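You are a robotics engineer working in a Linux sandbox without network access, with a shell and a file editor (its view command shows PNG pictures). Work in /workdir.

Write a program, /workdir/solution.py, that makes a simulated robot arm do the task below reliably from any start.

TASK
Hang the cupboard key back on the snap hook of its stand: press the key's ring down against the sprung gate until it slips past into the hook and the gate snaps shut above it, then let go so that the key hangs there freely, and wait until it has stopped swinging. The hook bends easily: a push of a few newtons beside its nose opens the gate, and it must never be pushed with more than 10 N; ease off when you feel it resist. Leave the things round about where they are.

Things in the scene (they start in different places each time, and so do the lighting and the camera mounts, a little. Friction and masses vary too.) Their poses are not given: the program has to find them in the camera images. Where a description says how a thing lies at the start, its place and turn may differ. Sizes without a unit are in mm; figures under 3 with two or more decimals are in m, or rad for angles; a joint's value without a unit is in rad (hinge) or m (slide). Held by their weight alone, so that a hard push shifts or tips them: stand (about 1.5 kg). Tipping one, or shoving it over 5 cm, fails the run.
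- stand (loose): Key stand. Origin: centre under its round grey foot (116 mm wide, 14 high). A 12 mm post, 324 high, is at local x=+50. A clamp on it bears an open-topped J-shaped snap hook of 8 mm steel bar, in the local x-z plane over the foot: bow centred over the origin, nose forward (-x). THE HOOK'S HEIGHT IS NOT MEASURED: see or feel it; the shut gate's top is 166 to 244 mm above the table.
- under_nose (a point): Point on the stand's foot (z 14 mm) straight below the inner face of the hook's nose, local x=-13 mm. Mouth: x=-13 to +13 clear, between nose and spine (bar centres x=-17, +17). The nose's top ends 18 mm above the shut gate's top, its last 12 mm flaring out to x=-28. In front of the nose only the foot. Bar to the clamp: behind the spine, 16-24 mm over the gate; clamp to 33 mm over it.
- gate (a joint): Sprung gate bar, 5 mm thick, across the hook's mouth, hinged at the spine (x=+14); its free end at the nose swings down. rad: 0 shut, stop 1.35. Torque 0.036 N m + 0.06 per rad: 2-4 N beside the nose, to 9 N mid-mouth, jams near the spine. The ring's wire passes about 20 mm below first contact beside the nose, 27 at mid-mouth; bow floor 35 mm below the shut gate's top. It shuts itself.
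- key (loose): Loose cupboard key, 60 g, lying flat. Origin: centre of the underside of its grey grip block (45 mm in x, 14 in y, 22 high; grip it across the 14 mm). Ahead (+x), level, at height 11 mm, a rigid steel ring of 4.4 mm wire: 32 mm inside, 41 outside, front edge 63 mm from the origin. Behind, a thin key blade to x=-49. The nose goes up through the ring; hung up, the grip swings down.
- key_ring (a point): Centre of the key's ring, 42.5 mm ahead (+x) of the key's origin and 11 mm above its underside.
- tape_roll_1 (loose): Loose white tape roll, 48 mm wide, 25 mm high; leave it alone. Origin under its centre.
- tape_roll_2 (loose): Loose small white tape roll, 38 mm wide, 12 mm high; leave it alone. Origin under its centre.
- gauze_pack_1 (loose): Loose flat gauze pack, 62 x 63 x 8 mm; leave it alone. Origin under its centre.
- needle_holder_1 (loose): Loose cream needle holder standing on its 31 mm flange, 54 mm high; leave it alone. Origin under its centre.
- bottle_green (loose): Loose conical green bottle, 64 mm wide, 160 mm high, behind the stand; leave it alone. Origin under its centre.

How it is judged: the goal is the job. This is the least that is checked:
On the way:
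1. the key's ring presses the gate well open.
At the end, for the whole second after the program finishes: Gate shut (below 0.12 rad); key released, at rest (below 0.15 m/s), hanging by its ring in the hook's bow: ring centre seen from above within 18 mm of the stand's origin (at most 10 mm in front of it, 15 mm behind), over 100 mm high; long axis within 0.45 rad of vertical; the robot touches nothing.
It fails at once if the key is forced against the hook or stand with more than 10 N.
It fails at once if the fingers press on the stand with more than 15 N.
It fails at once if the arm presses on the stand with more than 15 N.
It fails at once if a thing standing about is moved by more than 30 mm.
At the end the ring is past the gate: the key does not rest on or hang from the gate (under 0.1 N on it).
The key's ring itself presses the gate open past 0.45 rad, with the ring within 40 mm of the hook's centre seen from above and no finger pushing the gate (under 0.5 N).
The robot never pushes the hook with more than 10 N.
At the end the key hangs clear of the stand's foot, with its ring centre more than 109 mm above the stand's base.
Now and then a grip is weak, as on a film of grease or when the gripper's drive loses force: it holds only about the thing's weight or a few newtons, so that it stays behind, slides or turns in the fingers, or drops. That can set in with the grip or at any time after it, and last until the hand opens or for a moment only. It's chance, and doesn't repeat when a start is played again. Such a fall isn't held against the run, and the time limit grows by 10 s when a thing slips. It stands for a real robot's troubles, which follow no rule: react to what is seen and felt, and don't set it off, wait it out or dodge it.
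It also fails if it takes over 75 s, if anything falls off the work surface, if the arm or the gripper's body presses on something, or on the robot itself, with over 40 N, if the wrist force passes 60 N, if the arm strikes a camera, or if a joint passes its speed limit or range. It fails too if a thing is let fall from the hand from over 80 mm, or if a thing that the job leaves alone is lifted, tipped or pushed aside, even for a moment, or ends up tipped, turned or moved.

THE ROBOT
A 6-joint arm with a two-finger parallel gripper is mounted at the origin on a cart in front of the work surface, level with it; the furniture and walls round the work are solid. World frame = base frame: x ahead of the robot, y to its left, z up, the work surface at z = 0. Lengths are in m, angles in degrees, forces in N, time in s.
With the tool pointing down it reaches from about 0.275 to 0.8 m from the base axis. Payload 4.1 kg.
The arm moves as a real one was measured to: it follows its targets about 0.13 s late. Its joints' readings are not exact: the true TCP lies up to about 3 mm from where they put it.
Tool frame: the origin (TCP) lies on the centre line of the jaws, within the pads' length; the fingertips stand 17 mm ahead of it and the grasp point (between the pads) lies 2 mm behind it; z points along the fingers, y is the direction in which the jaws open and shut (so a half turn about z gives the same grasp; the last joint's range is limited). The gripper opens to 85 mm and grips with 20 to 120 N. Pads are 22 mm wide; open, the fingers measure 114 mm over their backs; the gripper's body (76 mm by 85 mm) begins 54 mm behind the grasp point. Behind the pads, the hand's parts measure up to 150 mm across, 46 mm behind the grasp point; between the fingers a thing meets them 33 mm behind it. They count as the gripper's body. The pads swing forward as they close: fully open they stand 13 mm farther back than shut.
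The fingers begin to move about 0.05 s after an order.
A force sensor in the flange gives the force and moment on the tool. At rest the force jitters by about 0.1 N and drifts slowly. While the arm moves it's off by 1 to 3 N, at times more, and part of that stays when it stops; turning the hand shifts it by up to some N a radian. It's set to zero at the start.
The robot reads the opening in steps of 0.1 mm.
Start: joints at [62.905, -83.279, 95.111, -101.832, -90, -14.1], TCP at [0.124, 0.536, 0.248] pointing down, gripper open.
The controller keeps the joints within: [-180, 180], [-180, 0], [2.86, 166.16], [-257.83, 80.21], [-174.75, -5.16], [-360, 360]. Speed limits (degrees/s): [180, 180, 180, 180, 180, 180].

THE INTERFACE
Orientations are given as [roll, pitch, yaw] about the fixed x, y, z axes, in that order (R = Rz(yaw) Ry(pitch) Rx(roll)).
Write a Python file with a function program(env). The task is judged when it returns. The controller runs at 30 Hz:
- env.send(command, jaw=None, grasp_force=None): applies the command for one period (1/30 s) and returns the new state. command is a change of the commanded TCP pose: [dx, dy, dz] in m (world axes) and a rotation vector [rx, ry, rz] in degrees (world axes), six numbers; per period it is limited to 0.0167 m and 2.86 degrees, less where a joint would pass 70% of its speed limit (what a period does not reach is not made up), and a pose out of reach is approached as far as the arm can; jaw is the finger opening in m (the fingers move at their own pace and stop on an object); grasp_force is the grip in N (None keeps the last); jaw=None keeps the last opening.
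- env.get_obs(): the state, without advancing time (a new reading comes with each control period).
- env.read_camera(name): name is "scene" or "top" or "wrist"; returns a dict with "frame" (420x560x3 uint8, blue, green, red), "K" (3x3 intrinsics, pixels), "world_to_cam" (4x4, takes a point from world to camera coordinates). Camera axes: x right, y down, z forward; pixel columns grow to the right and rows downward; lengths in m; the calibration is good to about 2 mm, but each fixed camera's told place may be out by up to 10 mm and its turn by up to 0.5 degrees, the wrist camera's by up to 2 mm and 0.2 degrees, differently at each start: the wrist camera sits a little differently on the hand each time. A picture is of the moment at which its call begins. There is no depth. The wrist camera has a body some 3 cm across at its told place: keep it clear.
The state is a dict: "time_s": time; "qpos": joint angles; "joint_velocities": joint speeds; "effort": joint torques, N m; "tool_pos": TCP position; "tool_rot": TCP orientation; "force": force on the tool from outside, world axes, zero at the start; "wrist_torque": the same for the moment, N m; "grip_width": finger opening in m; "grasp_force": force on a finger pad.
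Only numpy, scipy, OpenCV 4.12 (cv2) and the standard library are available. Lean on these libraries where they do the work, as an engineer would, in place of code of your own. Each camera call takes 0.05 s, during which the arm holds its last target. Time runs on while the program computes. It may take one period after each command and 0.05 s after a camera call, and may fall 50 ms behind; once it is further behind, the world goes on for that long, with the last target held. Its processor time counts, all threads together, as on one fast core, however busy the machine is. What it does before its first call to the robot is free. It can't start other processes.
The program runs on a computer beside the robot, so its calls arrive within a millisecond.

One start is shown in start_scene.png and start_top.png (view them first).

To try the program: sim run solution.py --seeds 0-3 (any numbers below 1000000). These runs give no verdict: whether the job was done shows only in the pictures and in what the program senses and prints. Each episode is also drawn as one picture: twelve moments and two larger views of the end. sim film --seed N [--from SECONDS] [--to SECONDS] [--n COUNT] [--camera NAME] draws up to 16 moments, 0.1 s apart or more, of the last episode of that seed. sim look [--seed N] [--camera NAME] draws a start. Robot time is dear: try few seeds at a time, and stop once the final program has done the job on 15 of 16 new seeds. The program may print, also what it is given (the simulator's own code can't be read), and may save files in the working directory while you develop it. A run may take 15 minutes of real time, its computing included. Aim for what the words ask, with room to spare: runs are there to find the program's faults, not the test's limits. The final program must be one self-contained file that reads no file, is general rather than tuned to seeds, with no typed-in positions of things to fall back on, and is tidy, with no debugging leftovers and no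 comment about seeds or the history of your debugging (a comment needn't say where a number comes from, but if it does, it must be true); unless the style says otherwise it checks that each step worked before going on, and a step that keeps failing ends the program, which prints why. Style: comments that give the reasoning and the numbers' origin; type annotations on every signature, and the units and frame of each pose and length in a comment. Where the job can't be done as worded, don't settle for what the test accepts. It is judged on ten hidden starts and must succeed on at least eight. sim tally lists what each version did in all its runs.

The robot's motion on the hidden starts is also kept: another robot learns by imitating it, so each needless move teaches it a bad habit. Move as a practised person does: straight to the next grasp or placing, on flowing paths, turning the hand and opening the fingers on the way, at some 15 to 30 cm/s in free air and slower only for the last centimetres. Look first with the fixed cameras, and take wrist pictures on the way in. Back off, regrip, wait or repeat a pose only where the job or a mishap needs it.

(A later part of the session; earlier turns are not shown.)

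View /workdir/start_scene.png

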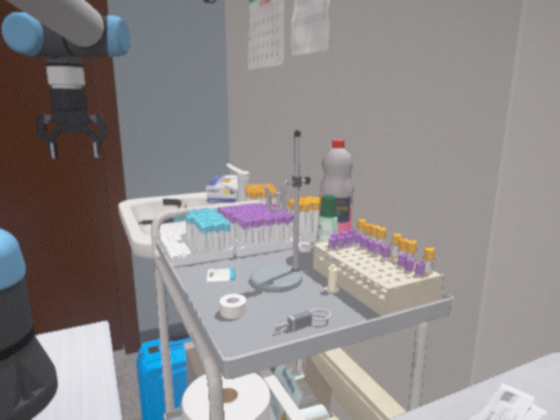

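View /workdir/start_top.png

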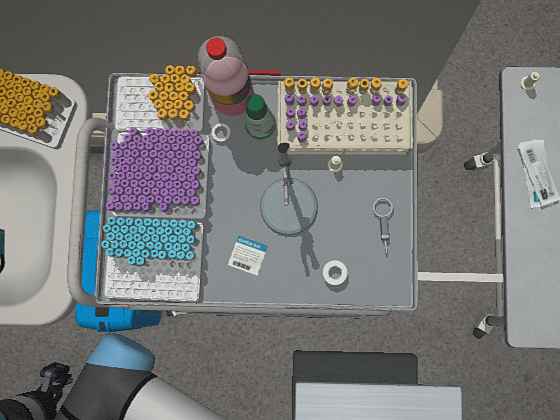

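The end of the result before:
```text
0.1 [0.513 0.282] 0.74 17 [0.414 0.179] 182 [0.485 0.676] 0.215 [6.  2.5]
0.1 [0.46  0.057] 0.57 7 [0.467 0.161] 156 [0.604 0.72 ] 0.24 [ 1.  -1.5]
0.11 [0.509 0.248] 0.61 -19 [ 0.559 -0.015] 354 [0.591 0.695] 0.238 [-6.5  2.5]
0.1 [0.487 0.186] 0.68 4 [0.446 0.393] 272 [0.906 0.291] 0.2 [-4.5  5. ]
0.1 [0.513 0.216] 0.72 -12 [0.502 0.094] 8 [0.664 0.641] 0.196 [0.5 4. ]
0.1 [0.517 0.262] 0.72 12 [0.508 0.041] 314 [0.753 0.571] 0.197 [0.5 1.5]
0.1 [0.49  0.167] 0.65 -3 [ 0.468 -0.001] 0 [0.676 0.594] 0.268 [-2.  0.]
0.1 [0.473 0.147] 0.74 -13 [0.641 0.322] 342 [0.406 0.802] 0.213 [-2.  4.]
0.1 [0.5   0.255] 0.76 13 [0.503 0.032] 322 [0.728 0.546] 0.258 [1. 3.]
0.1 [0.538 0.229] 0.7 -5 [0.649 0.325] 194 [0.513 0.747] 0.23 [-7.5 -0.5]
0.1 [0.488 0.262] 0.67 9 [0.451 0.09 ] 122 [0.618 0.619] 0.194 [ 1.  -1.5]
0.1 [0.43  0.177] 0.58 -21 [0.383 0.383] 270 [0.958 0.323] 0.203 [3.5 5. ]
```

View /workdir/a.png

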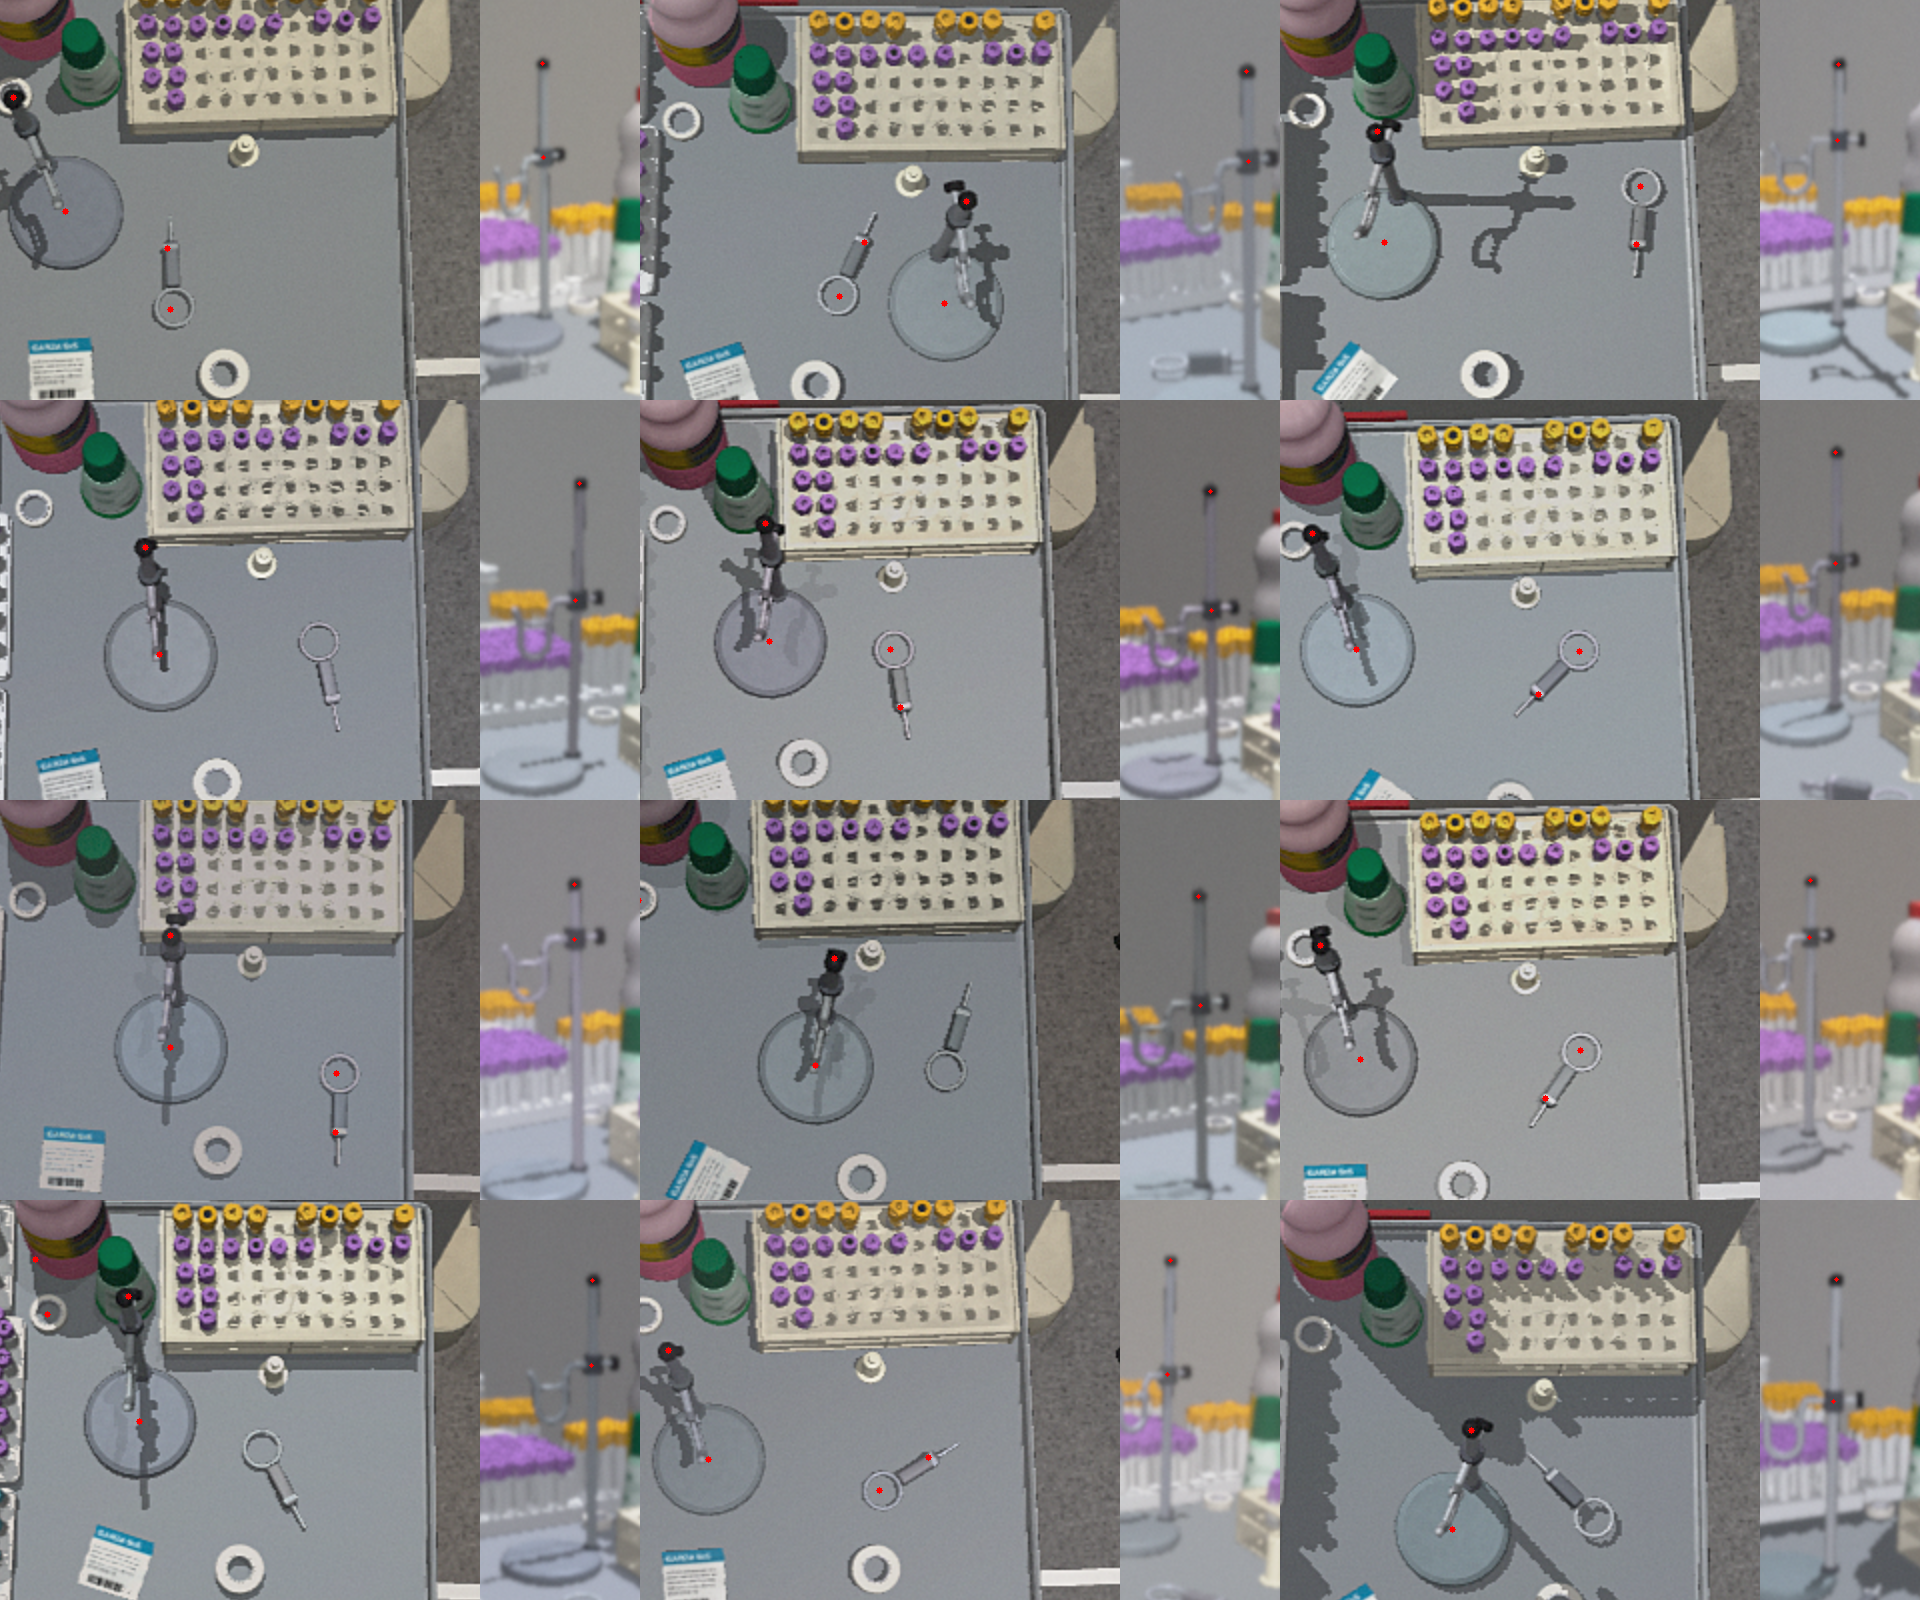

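```bash
cd /workdir; (sed '/^if __name__/,$d' vis0.py; cat <<'E'
import pickle
from scipy.spatial.transform import Rotation as Ro
def Rz(y): return Ro.from_euler('xyz',[np.pi,0,y])
def program(env):
    o=env.get_obs();top=env.read_camera('top');sc=env.read_camera('scene');r=coarse(top,sc)
    st=dict(p=o['tool_pos'].copy(),R=Ro.from_euler('xyz',o['tool_rot'],degrees=True));log=[];pics=[]
    def go(p,yaw,T,jaw=None,f=None):
        n=int(T*30);p0=st['p'].copy();R0=st['R'];rv=(Rz(yaw)*R0.inv()).as_rotvec()
        s0=0
        for i in range(1,n+11):
            t=min(i/n,1);s=t*t*(3-2*t)
            log.append(env.send(np.r_[(p-p0)*(s-s0),np.degrees(rv)*(s-s0)],jaw,f));s0=s
            log[-1]['cmd']=p0+(p-p0)*s
        st['p']=p;st['R']=Rz(yaw)
    def pic():
        pics.append((env.get_obs(),env.read_camera('wrist')));return pics[-1][1]
    ky=r['kyaw'];u=np.array([np.cos(ky),np.sin(ky)]);k=r['ring']-.0425*u
    go(np.array([.33,.3,.30]),.6,1.8,.05);pic()
    go(np.r_[.37,.1,.25],ky,1.5);pic()
    go(np.r_[k,.12],ky,1.5);c=pic()
    F=field(plan(c,.011,.001),.8,.02);rs=np.minimum(circ(F,16),circ(F,20.5))
    i,j=((r['ring']-[X0,Y0])*1000).astype(int);w=rs[i-25:i+25,j-25:j+25];a,b=np.unravel_index(w.argmax(),w.shape)
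    k=np.array([X0+(i-25+a)*.001,Y0+(j-25+b)*.001])-.0425*u;print(k,r)
    go(np.r_[k,.06],ky,.7);pic()
    go(np.r_[k,.02],ky,.7);pic()
    go(np.r_[k,.02],ky,.5,0,60);pic()
    go(np.r_[k,.12],ky,1);pic()
    y=r['yaw'];d=np.array([np.cos(y),np.sin(y)]);h=r['zc']-.02
    go(np.r_[r['foot']-.15*d+[0,-.05],h+.05],y,1.5);pic()
    go(np.r_[r['foot']-.14*d,h+.05],y,.7);pic()
    go(np.r_[r['foot']-.11*d,h+.05],y,.5);pic()
    go(np.r_[r['foot']-.09*d,h+.05],y,.5);pic()
    pickle.dump(dict(r=r,log=log,pics=pics,top=env.read_camera('top'),scene=env.read_camera('scene')),open('/workdir/d/ex.pkl','wb'))
E
) > ex.py; sim run ex.py --seeds 2; python3 -c "
import pickle,cv2,numpy as np
d=pickle.load(open('d/ex.pkl','rb'));L=[p[1]['frame'] for p in d['pics']]+[d['scene']['frame']]
cv2.imwrite('a.png',np.vstack([np.hstack(L[i:i+3]) for i in range(0,12,3)]))"
```

View /workdir/a.png

```text
seed 2: ran (16.68 s, 0.07 s of it while the program computed)
  peaks (forces smoothed over 0.04 s; joint_speed as a share of its limit): {'wrist_N': 4.8, 'joint_speed': 0.26}
  printed:
    [ 0.50573282 -0.01155754] {'foot': array([0.509, 0.248]), 'fs': np.float32(0.5978787), 'yaw': np.float64(-0.33161255787892263), 'ring': array([ 0.559, -0.015]), 'kyaw': np.float64(6.178465552059927), 'ks': (np.float64(0.5865641739599255), np.float32(0.6984209)), 'zc': np.float64(0.23800000000000004), 'off': array([-6.5,  2.5]), 'cap': array([0.55627593, 0.23172159, 0.322     ])}
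seed 2 drawn, picture: /workdir/pics/film_13_2.png
1 run
```

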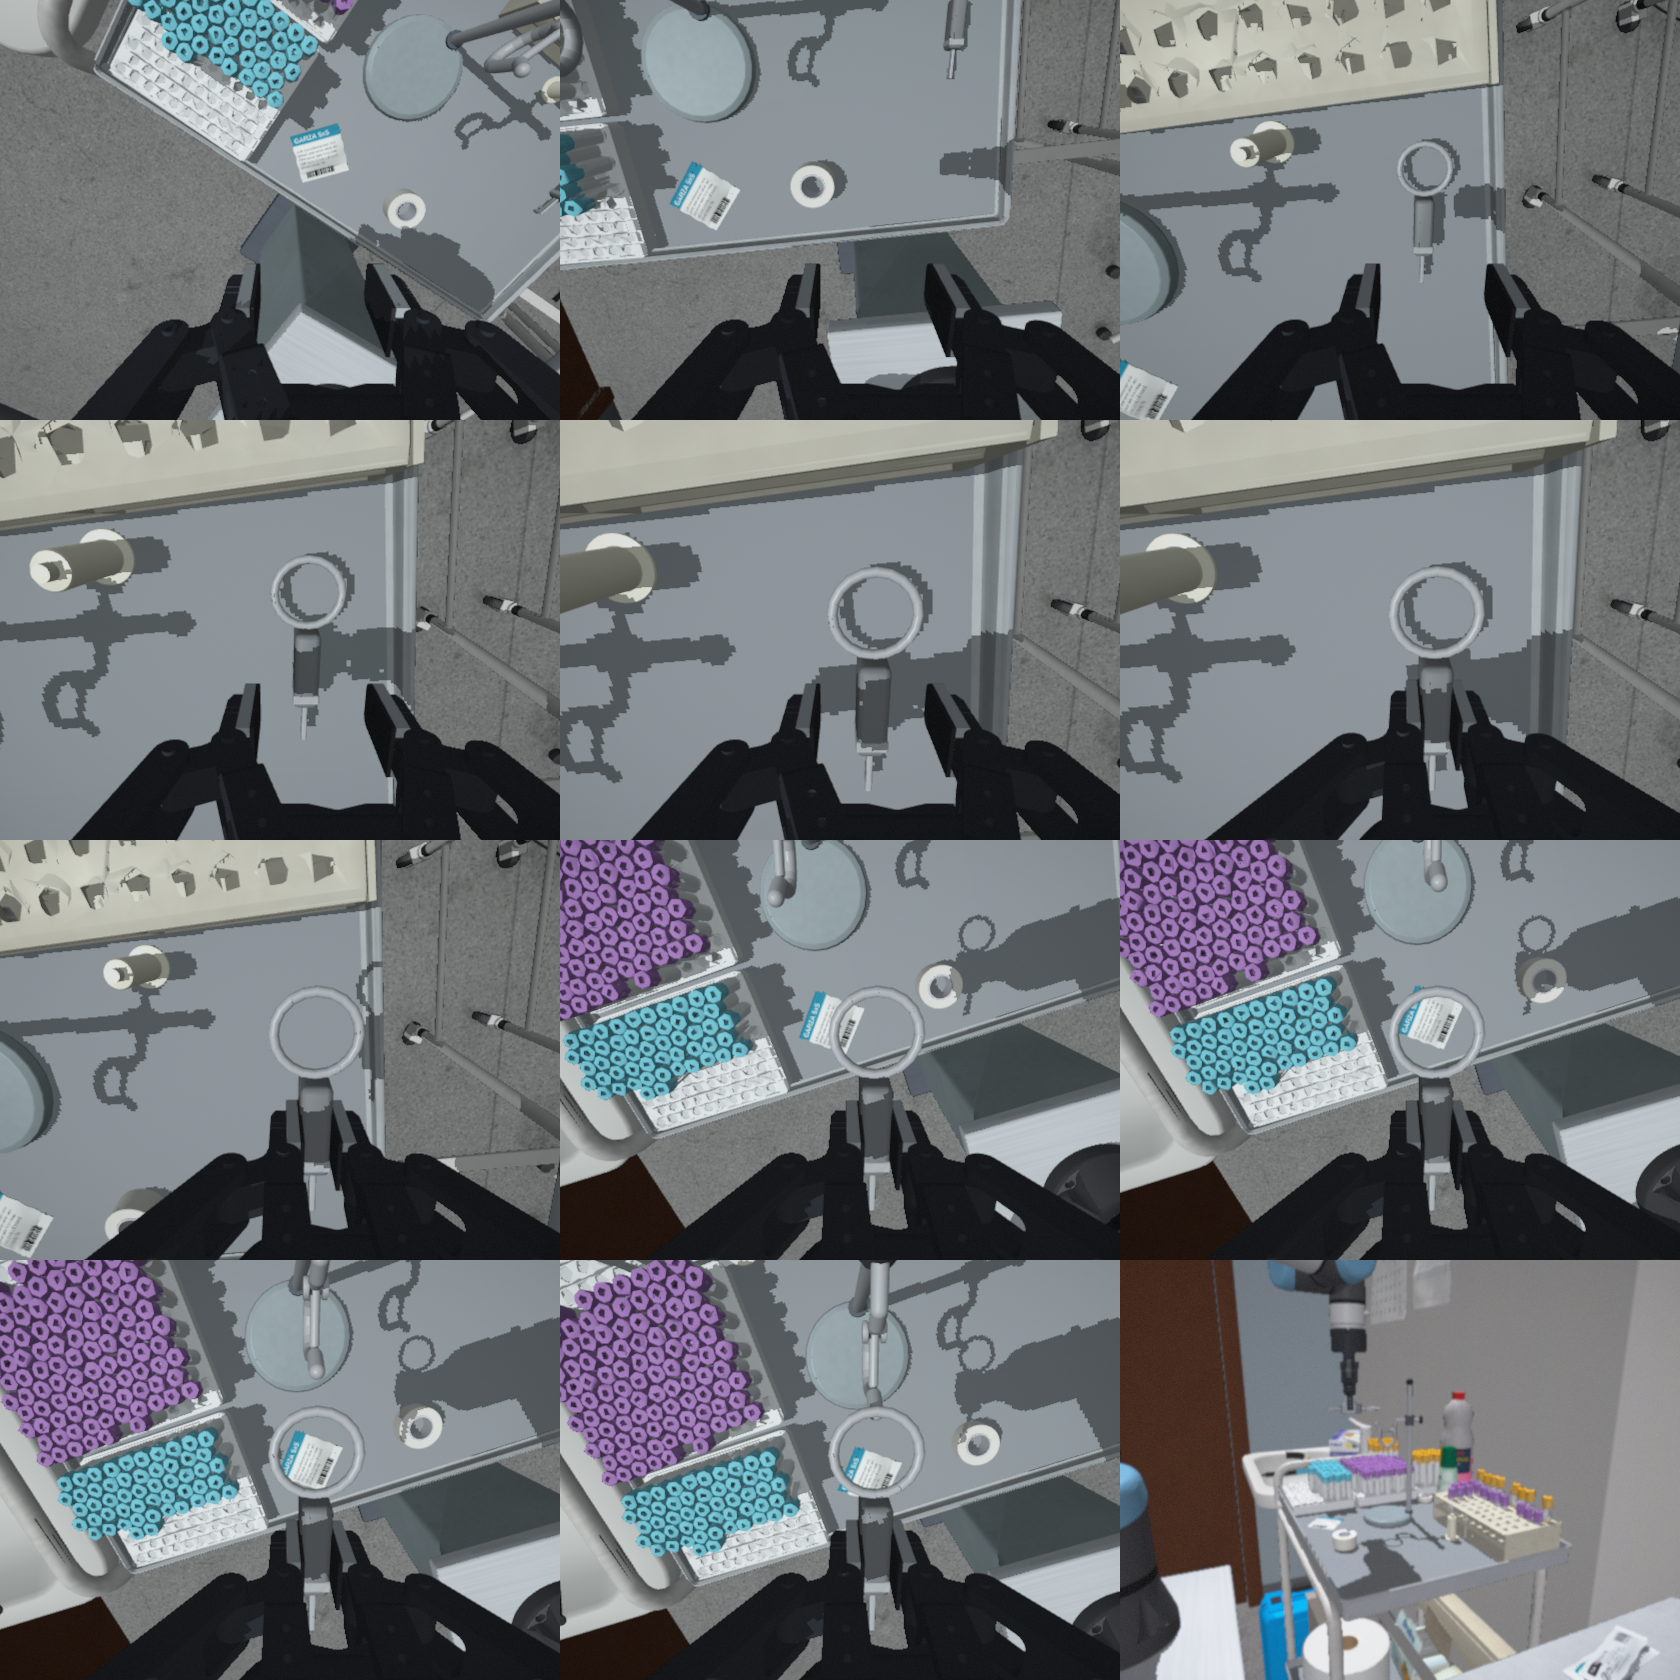

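```bash
cd /workdir; python3 -c "
import pickle,cv2,numpy as np
from scipy.spatial.transform import Rotation as Ro
np.set_printoptions(precision=4,suppress=True,linewidth=150)
d=pickle.load(open('d/ex.pkl','rb'));P=d['pics']
def z(i,x,y): return cv2.resize(P[i][1]['frame'][y:y+160,x:x+120],None,fx=5,fy=5,interpolation=cv2.INTER_CUBIC)
cv2.imwrite('a.png',np.vstack([np.hstack([z(0,440,0),z(7,170,0),z(8,250,0)]),np.hstack([z(9,250,0),z(10,250,0),z(10,255,135)])]))
for o,c in P:
  T=np.eye(4);T[:3,:3]=Ro.from_euler('xyz',o['tool_rot'],degrees=True).as_matrix();T[:3,3]=o['tool_pos']
  print(o['tool_pos'],o['force'],o['grip_width'],o['grasp_force'],(np.linalg.inv(c['world_to_cam']@T))[:3,3])
print(np.linalg.inv(c['world_to_cam']@T))
for o in d['log'][::6]: print(round(o['time_s'],2),o['cmd'],o['tool_pos']-o['cmd'],o['force'].round(2),o['wrist_torque'].round(3),o['grip_width'],round(o['grasp_force'],1))
"
```

View /workdir/a.png

```text
[0.33 0.3  0.3 ] [-1.3634 -0.7374  0.0379] 0.050024 0.0 [ 0.0827 -0.0146 -0.1248]
[0.37 0.1  0.25] [-1.3347 -0.9663  0.6297] 0.050024 0.0 [ 0.0827 -0.0146 -0.1248]
[ 0.5167 -0.0105  0.12  ] [-2.2316 -0.4026  0.5578] 0.050024 0.0 [ 0.0827 -0.0146 -0.1248]
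[ 0.5057 -0.0115  0.06  ] [-2.1407 -0.8387  0.8938] 0.050024 0.0 [ 0.0827 -0.0146 -0.1248]
[ 0.5057 -0.0116  0.02  ] [-1.7232 -0.7492  0.9675] 0.050024 0.0 [ 0.0827 -0.0146 -0.1248]
[ 0.5059 -0.0116  0.0202] [-1.2771 -1.1032  3.9582] 0.01258 61.173834800720215 [ 0.0827 -0.0146 -0.1248]
[ 0.5057 -0.0116  0.1199] [-1.7744 -1.2105 -1.4478] 0.01258 60.92370629310608 [ 0.0827 -0.0146 -0.1248]
[0.3672 0.2468 0.2679] [-1.5345 -1.5132 -0.9136] 0.01258 60.8283805847168 [ 0.0827 -0.0146 -0.1248]
[0.3766 0.2936 0.2679] [-2.5376 -1.4209 -0.7122] 0.01258 60.826088190078735 [ 0.0827 -0.0146 -0.1248]
[0.4049 0.2838 0.2679] [-2.0977 -0.5229 -0.6528] 0.01258 60.825616121292114 [ 0.0827 -0.0146 -0.1248]
[0.4239 0.2773 0.2679] [-3.0176 -0.3686 -0.5785] 0.01258 60.82555890083313 [ 0.0827 -0.0146 -0.1247]
[[ 0.001  -0.9468 -0.3219  0.0827]
 [ 1.      0.0017 -0.0019 -0.0146]
 [ 0.0024 -0.3219  0.9468 -0.1247]
 [ 0.      0.      0.      1.    ]]
0.2 [0.1239 0.5357 0.2484] [-0.0002  0.0002 -0.0001] [-0.26 -0.23 -0.39] [ 0.007  0.003 -0.008] 0.085396 0.0
0.4 [0.1332 0.525  0.2507] [-0.0063  0.0071 -0.0017] [-0.95  0.39 -0.47] [ 0.045  0.042 -0.007] 0.061419999999999995 0.0
0.6 [0.1538 0.5015 0.2558] [-0.0125  0.0143 -0.0032] [-1.15  0.61 -0.91] [ 0.057  0.053 -0.008] 0.050024 0.0
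0.8 [0.1823 0.4688 0.263 ] [-0.0167  0.0194 -0.0042] [-1.14  0.2   1.78] [0.028 0.03  0.003] 0.050024 0.0
1.0 [0.2154 0.431  0.2713] [-0.019   0.0222 -0.0048] [-0.69  0.98  1.22] [ 0.018  0.018 -0.001] 0.050024 0.0
1.2 [0.2496 0.3919 0.2799] [-0.0194  0.0228 -0.0049] [-2.13 -0.31 -0.55] [-0.009 -0.002 -0.005] 0.050024 0.0
1.4 [0.2815 0.3554 0.2879] [-0.0179  0.021  -0.0045] [ 0.73 -2.28 -2.27] [-0.018 -0.017 -0.018] 0.050024 0.0
1.6 [0.3078 0.3254 0.2944] [-0.0145  0.017  -0.0037] [-0.22  0.66 -0.58] [-0.039 -0.034 -0.013] 0.050024 0.0
1.8 [0.325  0.3057 0.2988] [-0.0091  0.0107 -0.0023] [-0.96 -1.26 -0.19] [-0.044 -0.048 -0.016] 0.050024 0.0
2.0 [0.33 0.3  0.3 ] [-0.002   0.0024 -0.0005] [-1.29 -0.21 -0.51] [-0.069 -0.057 -0.009] 0.050024 0.0
2.2 [0.33 0.3  0.3 ] [-0.0001  0.0001 -0.    ] [-1.49 -1.1  -0.05] [ 0.    -0.021 -0.026] 0.050024 0.0
2.45 [0.3305 0.2975 0.2994] [-0.0005  0.0023  0.0006] [-1.46 -0.39 -0.17] [ 0.038 -0.003 -0.02 ] 0.050024 0.0
2.65 [0.3342 0.2792 0.2948] [-0.0023  0.0115  0.0029] [-0.92  0.49 -0.39] [ 0.056  0.011 -0.004] 0.050024 0.0
2.85 [0.3404 0.2481 0.287 ] [-0.0036  0.0186  0.0047] [-2.24  0.56 -0.26] [ 0.04   0.004 -0.024] 0.050024 0.0
3.05 [0.348  0.21   0.2775] [-0.0042  0.0223  0.0056] [-1.08 -2.22  0.61] [ 0.024  0.003 -0.019] 0.050024 0.0
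3.25 [0.3559 0.1704 0.2676] [-0.0043  0.0228  0.0058] [-2.15 -1.3   0.18] [-0.    -0.01  -0.012] 0.050024 0.0
3.45 [0.363  0.1351 0.2588] [-0.0038  0.02    0.005 ] [-1.84  0.63  0.35] [-0.034 -0.004 -0.018] 0.050024 0.0
3.65 [0.3681 0.1097 0.2524] [-0.0026  0.0139  0.0035] [-1.5  -2.33 -0.55] [-0.049 -0.017 -0.015] 0.050024 0.0
3.85 [0.37 0.1  0.25] [-0.0008  0.0044  0.0011] [-1.81 -1.01  1.65] [-0.084 -0.018 -0.021] 0.050024 0.0
4.05 [0.37 0.1  0.25] [-0.      0.0002  0.    ] [-0.92 -1.44 -0.02] [-0.009 -0.001 -0.012] 0.050024 0.0
4.3 [0.3708 0.0994 0.2493] [-0.0008  0.0006  0.0007] [-1.12 -1.21  0.46] [ 0.007  0.005 -0.014] 0.050024 0.0
4.5 [0.3823 0.0908 0.2391] [-0.0073  0.0056  0.0067] [-3.81  1.3   1.67] [ 0.028  0.029 -0.038] 0.050024 0.0
4.7 [0.4038 0.0746 0.2201] [-0.0128  0.0098  0.0116] [-1.68 -1.61  1.43] [ 0.04   0.023 -0.012] 0.050024 0.0
4.9 [0.4312 0.0539 0.1958] [-0.0159  0.0122  0.0145] [-2.44 -1.26 -0.13] [ 0.019  0.001 -0.029] 0.050024 0.0
5.1 [0.4603 0.0319 0.17  ] [-0.0167  0.0128  0.0151] [-0.75 -2.17 -1.9 ] [ 0.015 -0.015 -0.025] 0.050024 0.0
5.3 [0.4871 0.0118 0.1463] [-0.015   0.0115  0.0136] [-2.42 -0.35 -1.1 ] [-0.017 -0.024 -0.037] 0.050024 0.0
5.5 [ 0.5072 -0.0034  0.1285] [-0.011   0.0084  0.0099] [-3.42 -1.18 -0.38] [-0.028 -0.043 -0.032] 0.050024 0.0
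5.7 [ 0.5165 -0.0104  0.1202] [-0.0046  0.0034  0.004 ] [-0.78 -1.23  0.52] [-0.047 -0.07  -0.022] 0.050024 0.0
5.9 [ 0.5167 -0.0106  0.12  ] [-0.0003  0.0002  0.0001] [-2.23 -0.68  0.4 ] [-0.02  -0.027 -0.04 ] 0.050024 0.0
6.15 [ 0.5167 -0.0106  0.1196] [0.0001 0.     0.0004] [-2.21 -0.14  0.45] [ 0.001 -0.014 -0.036] 0.050024 0.0
6.35 [ 0.5139 -0.0108  0.1044] [0.002  0.0001 0.0101] [-1.94  0.24  0.93] [ 0.009 -0.036 -0.033] 0.050024 0.0
6.55 [ 0.5093 -0.0112  0.0795] [0.0028 0.0002 0.0144] [-0.51 -1.14 -0.17] [-0.002 -0.02  -0.014] 0.050024 0.0
6.75 [ 0.506  -0.0115  0.0615] [0.0017 0.0002 0.0092] [-0.14 -0.41  0.03] [-0.004  0.009 -0.016] 0.050024 0.0
6.95 [ 0.5057 -0.0116  0.06  ] [0.0001 0.     0.0007] [-1.7  -0.7  -0.12] [-0.007 -0.005 -0.024] 0.050024 0.0
7.15 [ 0.5057 -0.0116  0.06  ] [0. 0. 0.] [-2.14 -0.84  0.89] [-0.009 -0.018 -0.028] 0.050024 0.0
7.4 [ 0.5057 -0.0116  0.0521] [ 0.0001 -0.      0.0057] [-1.95 -0.56  0.84] [-0.006 -0.005 -0.007] 0.050024 0.0
7.6 [ 0.5057 -0.0116  0.0357] [ 0.0001 -0.      0.0096] [-1.18 -1.35  1.24] [-0.004 -0.009 -0.019] 0.050024 0.0
7.8 [ 0.5057 -0.0116  0.0222] [0.     0.     0.0072] [-2.3  -0.94  0.25] [ 0.006 -0.011 -0.025] 0.050024 0.0
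8.0 [ 0.5057 -0.0116  0.02  ] [-0.0001  0.      0.0008] [-1.25 -1.49  0.58] [ 0.004 -0.003 -0.017] 0.050024 0.0
8.2 [ 0.5057 -0.0116  0.02  ] [-0.  0.  0.] [-1.37 -0.78  1.04] [-0.017 -0.01  -0.018] 0.050024 0.0
8.45 [ 0.5057 -0.0116  0.02  ] [0. 0. 0.] [-1.61 -0.93  0.58] [-0.012 -0.02  -0.022] 0.034187999999999996 0.0
8.65 [ 0.5057 -0.0116  0.02  ] [ 0.0002 -0.      0.0002] [-1.07 -1.25  3.39] [ 0.021 -0.022 -0.009] 0.01258 61.2
8.85 [ 0.5057 -0.0116  0.02  ] [ 0.0002 -0.      0.0002] [-1.26 -1.11  3.3 ] [ 0.009 -0.02  -0.021] 0.01258 61.2
9.05 [ 0.5057 -0.0116  0.02  ] [ 0.0002 -0.      0.0002] [-1.02 -1.51  3.36] [ 0.004 -0.011 -0.018] 0.01258 61.2
9.3 [ 0.5057 -0.0116  0.0249] [-0.0001  0.     -0.0042] [-1.4  -1.52 -0.99] [ 0.005  0.007 -0.013] 0.01258 60.9
9.5 [ 0.5057 -0.0116  0.0459] [-0.0001  0.     -0.0131] [-1.61 -1.97 -2.49] [ 0.014 -0.01  -0.015] 0.01258 60.9
9.7 [ 0.5057 -0.0116  0.075 ] [ 0.     -0.     -0.0171] [-0.65 -2.16 -0.8 ] [ 0.018 -0.011 -0.04 ] 0.01258 60.9
9.9 [ 0.5057 -0.0116  0.1025] [ 0.0001 -0.     -0.0155] [-1.61 -1.79 -1.31] [ 0.035 -0.007 -0.027] 0.01258 60.9
10.1 [ 0.5057 -0.0116  0.1187] [ 0.0001 -0.     -0.0083] [-1.02 -1.82 -1.27] [ 0.01   0.001 -0.019] 0.01258 60.9
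10.3 [ 0.5057 -0.0116  0.12  ] [ 0.0001 -0.     -0.0006] [-1.26 -1.4  -1.48] [ 0.018 -0.002 -0.019] 0.01258 60.9
10.5 [ 0.5057 -0.0116  0.12  ] [-0.      0.     -0.0001] [-1.77 -1.21 -1.45] [ 0.02  -0.003 -0.026] 0.01258 60.9
10.75 [0.499  0.001  0.1272] [ 0.0047 -0.009  -0.0053] [-0.56 -2.01 -1.84] [-0.076 -0.05  -0.019] 0.01258 60.9
10.95 [0.4814 0.0338 0.146 ] [ 0.0107 -0.0199 -0.0116] [-0.66 -2.53 -0.81] [-0.057 -0.039 -0.011] 0.01258 60.9
11.15 [0.457  0.0794 0.1721] [ 0.0147 -0.0268 -0.0155] [-1.77 -0.5  -1.41] [-0.034 -0.022 -0.012] 0.01258 60.9
11.35 [0.4295 0.1305 0.2014] [ 0.0164 -0.0294 -0.017 ] [-3.52 -1.77 -2.55] [ 0.001 -0.02  -0.021] 0.01258 60.9
11.55 [0.4031 0.1798 0.2296] [ 0.0156 -0.0279 -0.0161] [-1.35 -1.27  0.18] [ 0.03   0.001 -0.023] 0.01258 60.9
11.75 [0.3816 0.22   0.2526] [ 0.0124 -0.0222 -0.0128] [-0.77 -0.31  0.28] [ 0.057  0.034 -0.007] 0.01258 60.8
11.95 [0.3689 0.2435 0.2661] [ 0.0068 -0.0122 -0.007 ] [-1.39 -0.45  1.86] [ 0.104  0.053 -0.008] 0.01258 60.8
12.15 [0.3672 0.2468 0.268 ] [ 0.0007 -0.0013 -0.0007] [-1.73  0.22 -0.78] [ 0.07   0.03  -0.014] 0.01258 60.8
12.35 [0.3672 0.2468 0.268 ] [ 0.     -0.     -0.0001] [-1.05 -1.57 -0.94] [ 0.016 -0.004 -0.014] 0.01258 60.8
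12.6 [0.3685 0.2535 0.268 ] [-0.0011 -0.0052 -0.0001] [-2.54 -2.6  -1.64] [-0.032 -0.001 -0.015] 0.01258 60.8
12.8 [0.3722 0.2719 0.268 ] [-0.0022 -0.0109  0.    ] [-1.97 -0.9  -0.58] [-0.009 -0.003 -0.026] 0.01258 60.8
13.0 [0.3757 0.2891 0.268 ] [-0.0019 -0.0094 -0.    ] [-1.96 -1.69 -1.23] [ 0.048 -0.005 -0.03 ] 0.01258 60.8
13.2 [0.3766 0.2936 0.268 ] [-0.0004 -0.0017 -0.0001] [-2.25 -0.88 -1.23] [ 0.074 -0.031 -0.023] 0.01258 60.8
13.4 [0.3766 0.2936 0.268 ] [-0.     -0.0001 -0.0001] [-2.14 -1.63 -0.13] [ 0.013 -0.012 -0.016] 0.01258 60.8
13.65 [0.3816 0.2919 0.268 ] [-0.0042  0.0014 -0.    ] [-1.91 -0.87 -0.43] [ 0.035  0.066 -0.005] 0.01258 60.8
13.85 [0.3976 0.2863 0.268 ] [-0.0092  0.0032  0.    ] [-2.27 -1.85 -1.07] [ 0.014  0.014 -0.014] 0.01258 60.8
14.05 [0.405  0.2838 0.268 ] [-0.0029  0.001  -0.0001] [-1.18 -0.52 -0.51] [-0.028 -0.087 -0.024] 0.01258 60.8
14.25 [0.405  0.2838 0.268 ] [-0.0001  0.     -0.0001] [-1.52 -0.56 -0.76] [ 0.001 -0.006 -0.02 ] 0.01258 60.8
14.5 [0.407  0.2831 0.268 ] [-0.0018  0.0006 -0.0001] [-2.26 -0.91 -0.87] [ 0.028  0.026 -0.015] 0.01258 60.8
14.7 [0.4172 0.2796 0.268 ] [-0.0061  0.0021 -0.0001] [-2.07 -1.05 -0.63] [ 0.031  0.001 -0.017] 0.01258 60.8
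14.9 [0.4239 0.2773 0.268 ] [-0.003  0.001 -0.   ] [-1.93 -0.74 -0.77] [ 0.001 -0.058 -0.028] 0.01258 60.8
15.1 [0.4239 0.2773 0.268 ] [-0.0002  0.     -0.0001] [-3.35  0.34 -0.51] [-0.008 -0.025 -0.037] 0.01258 60.8
```

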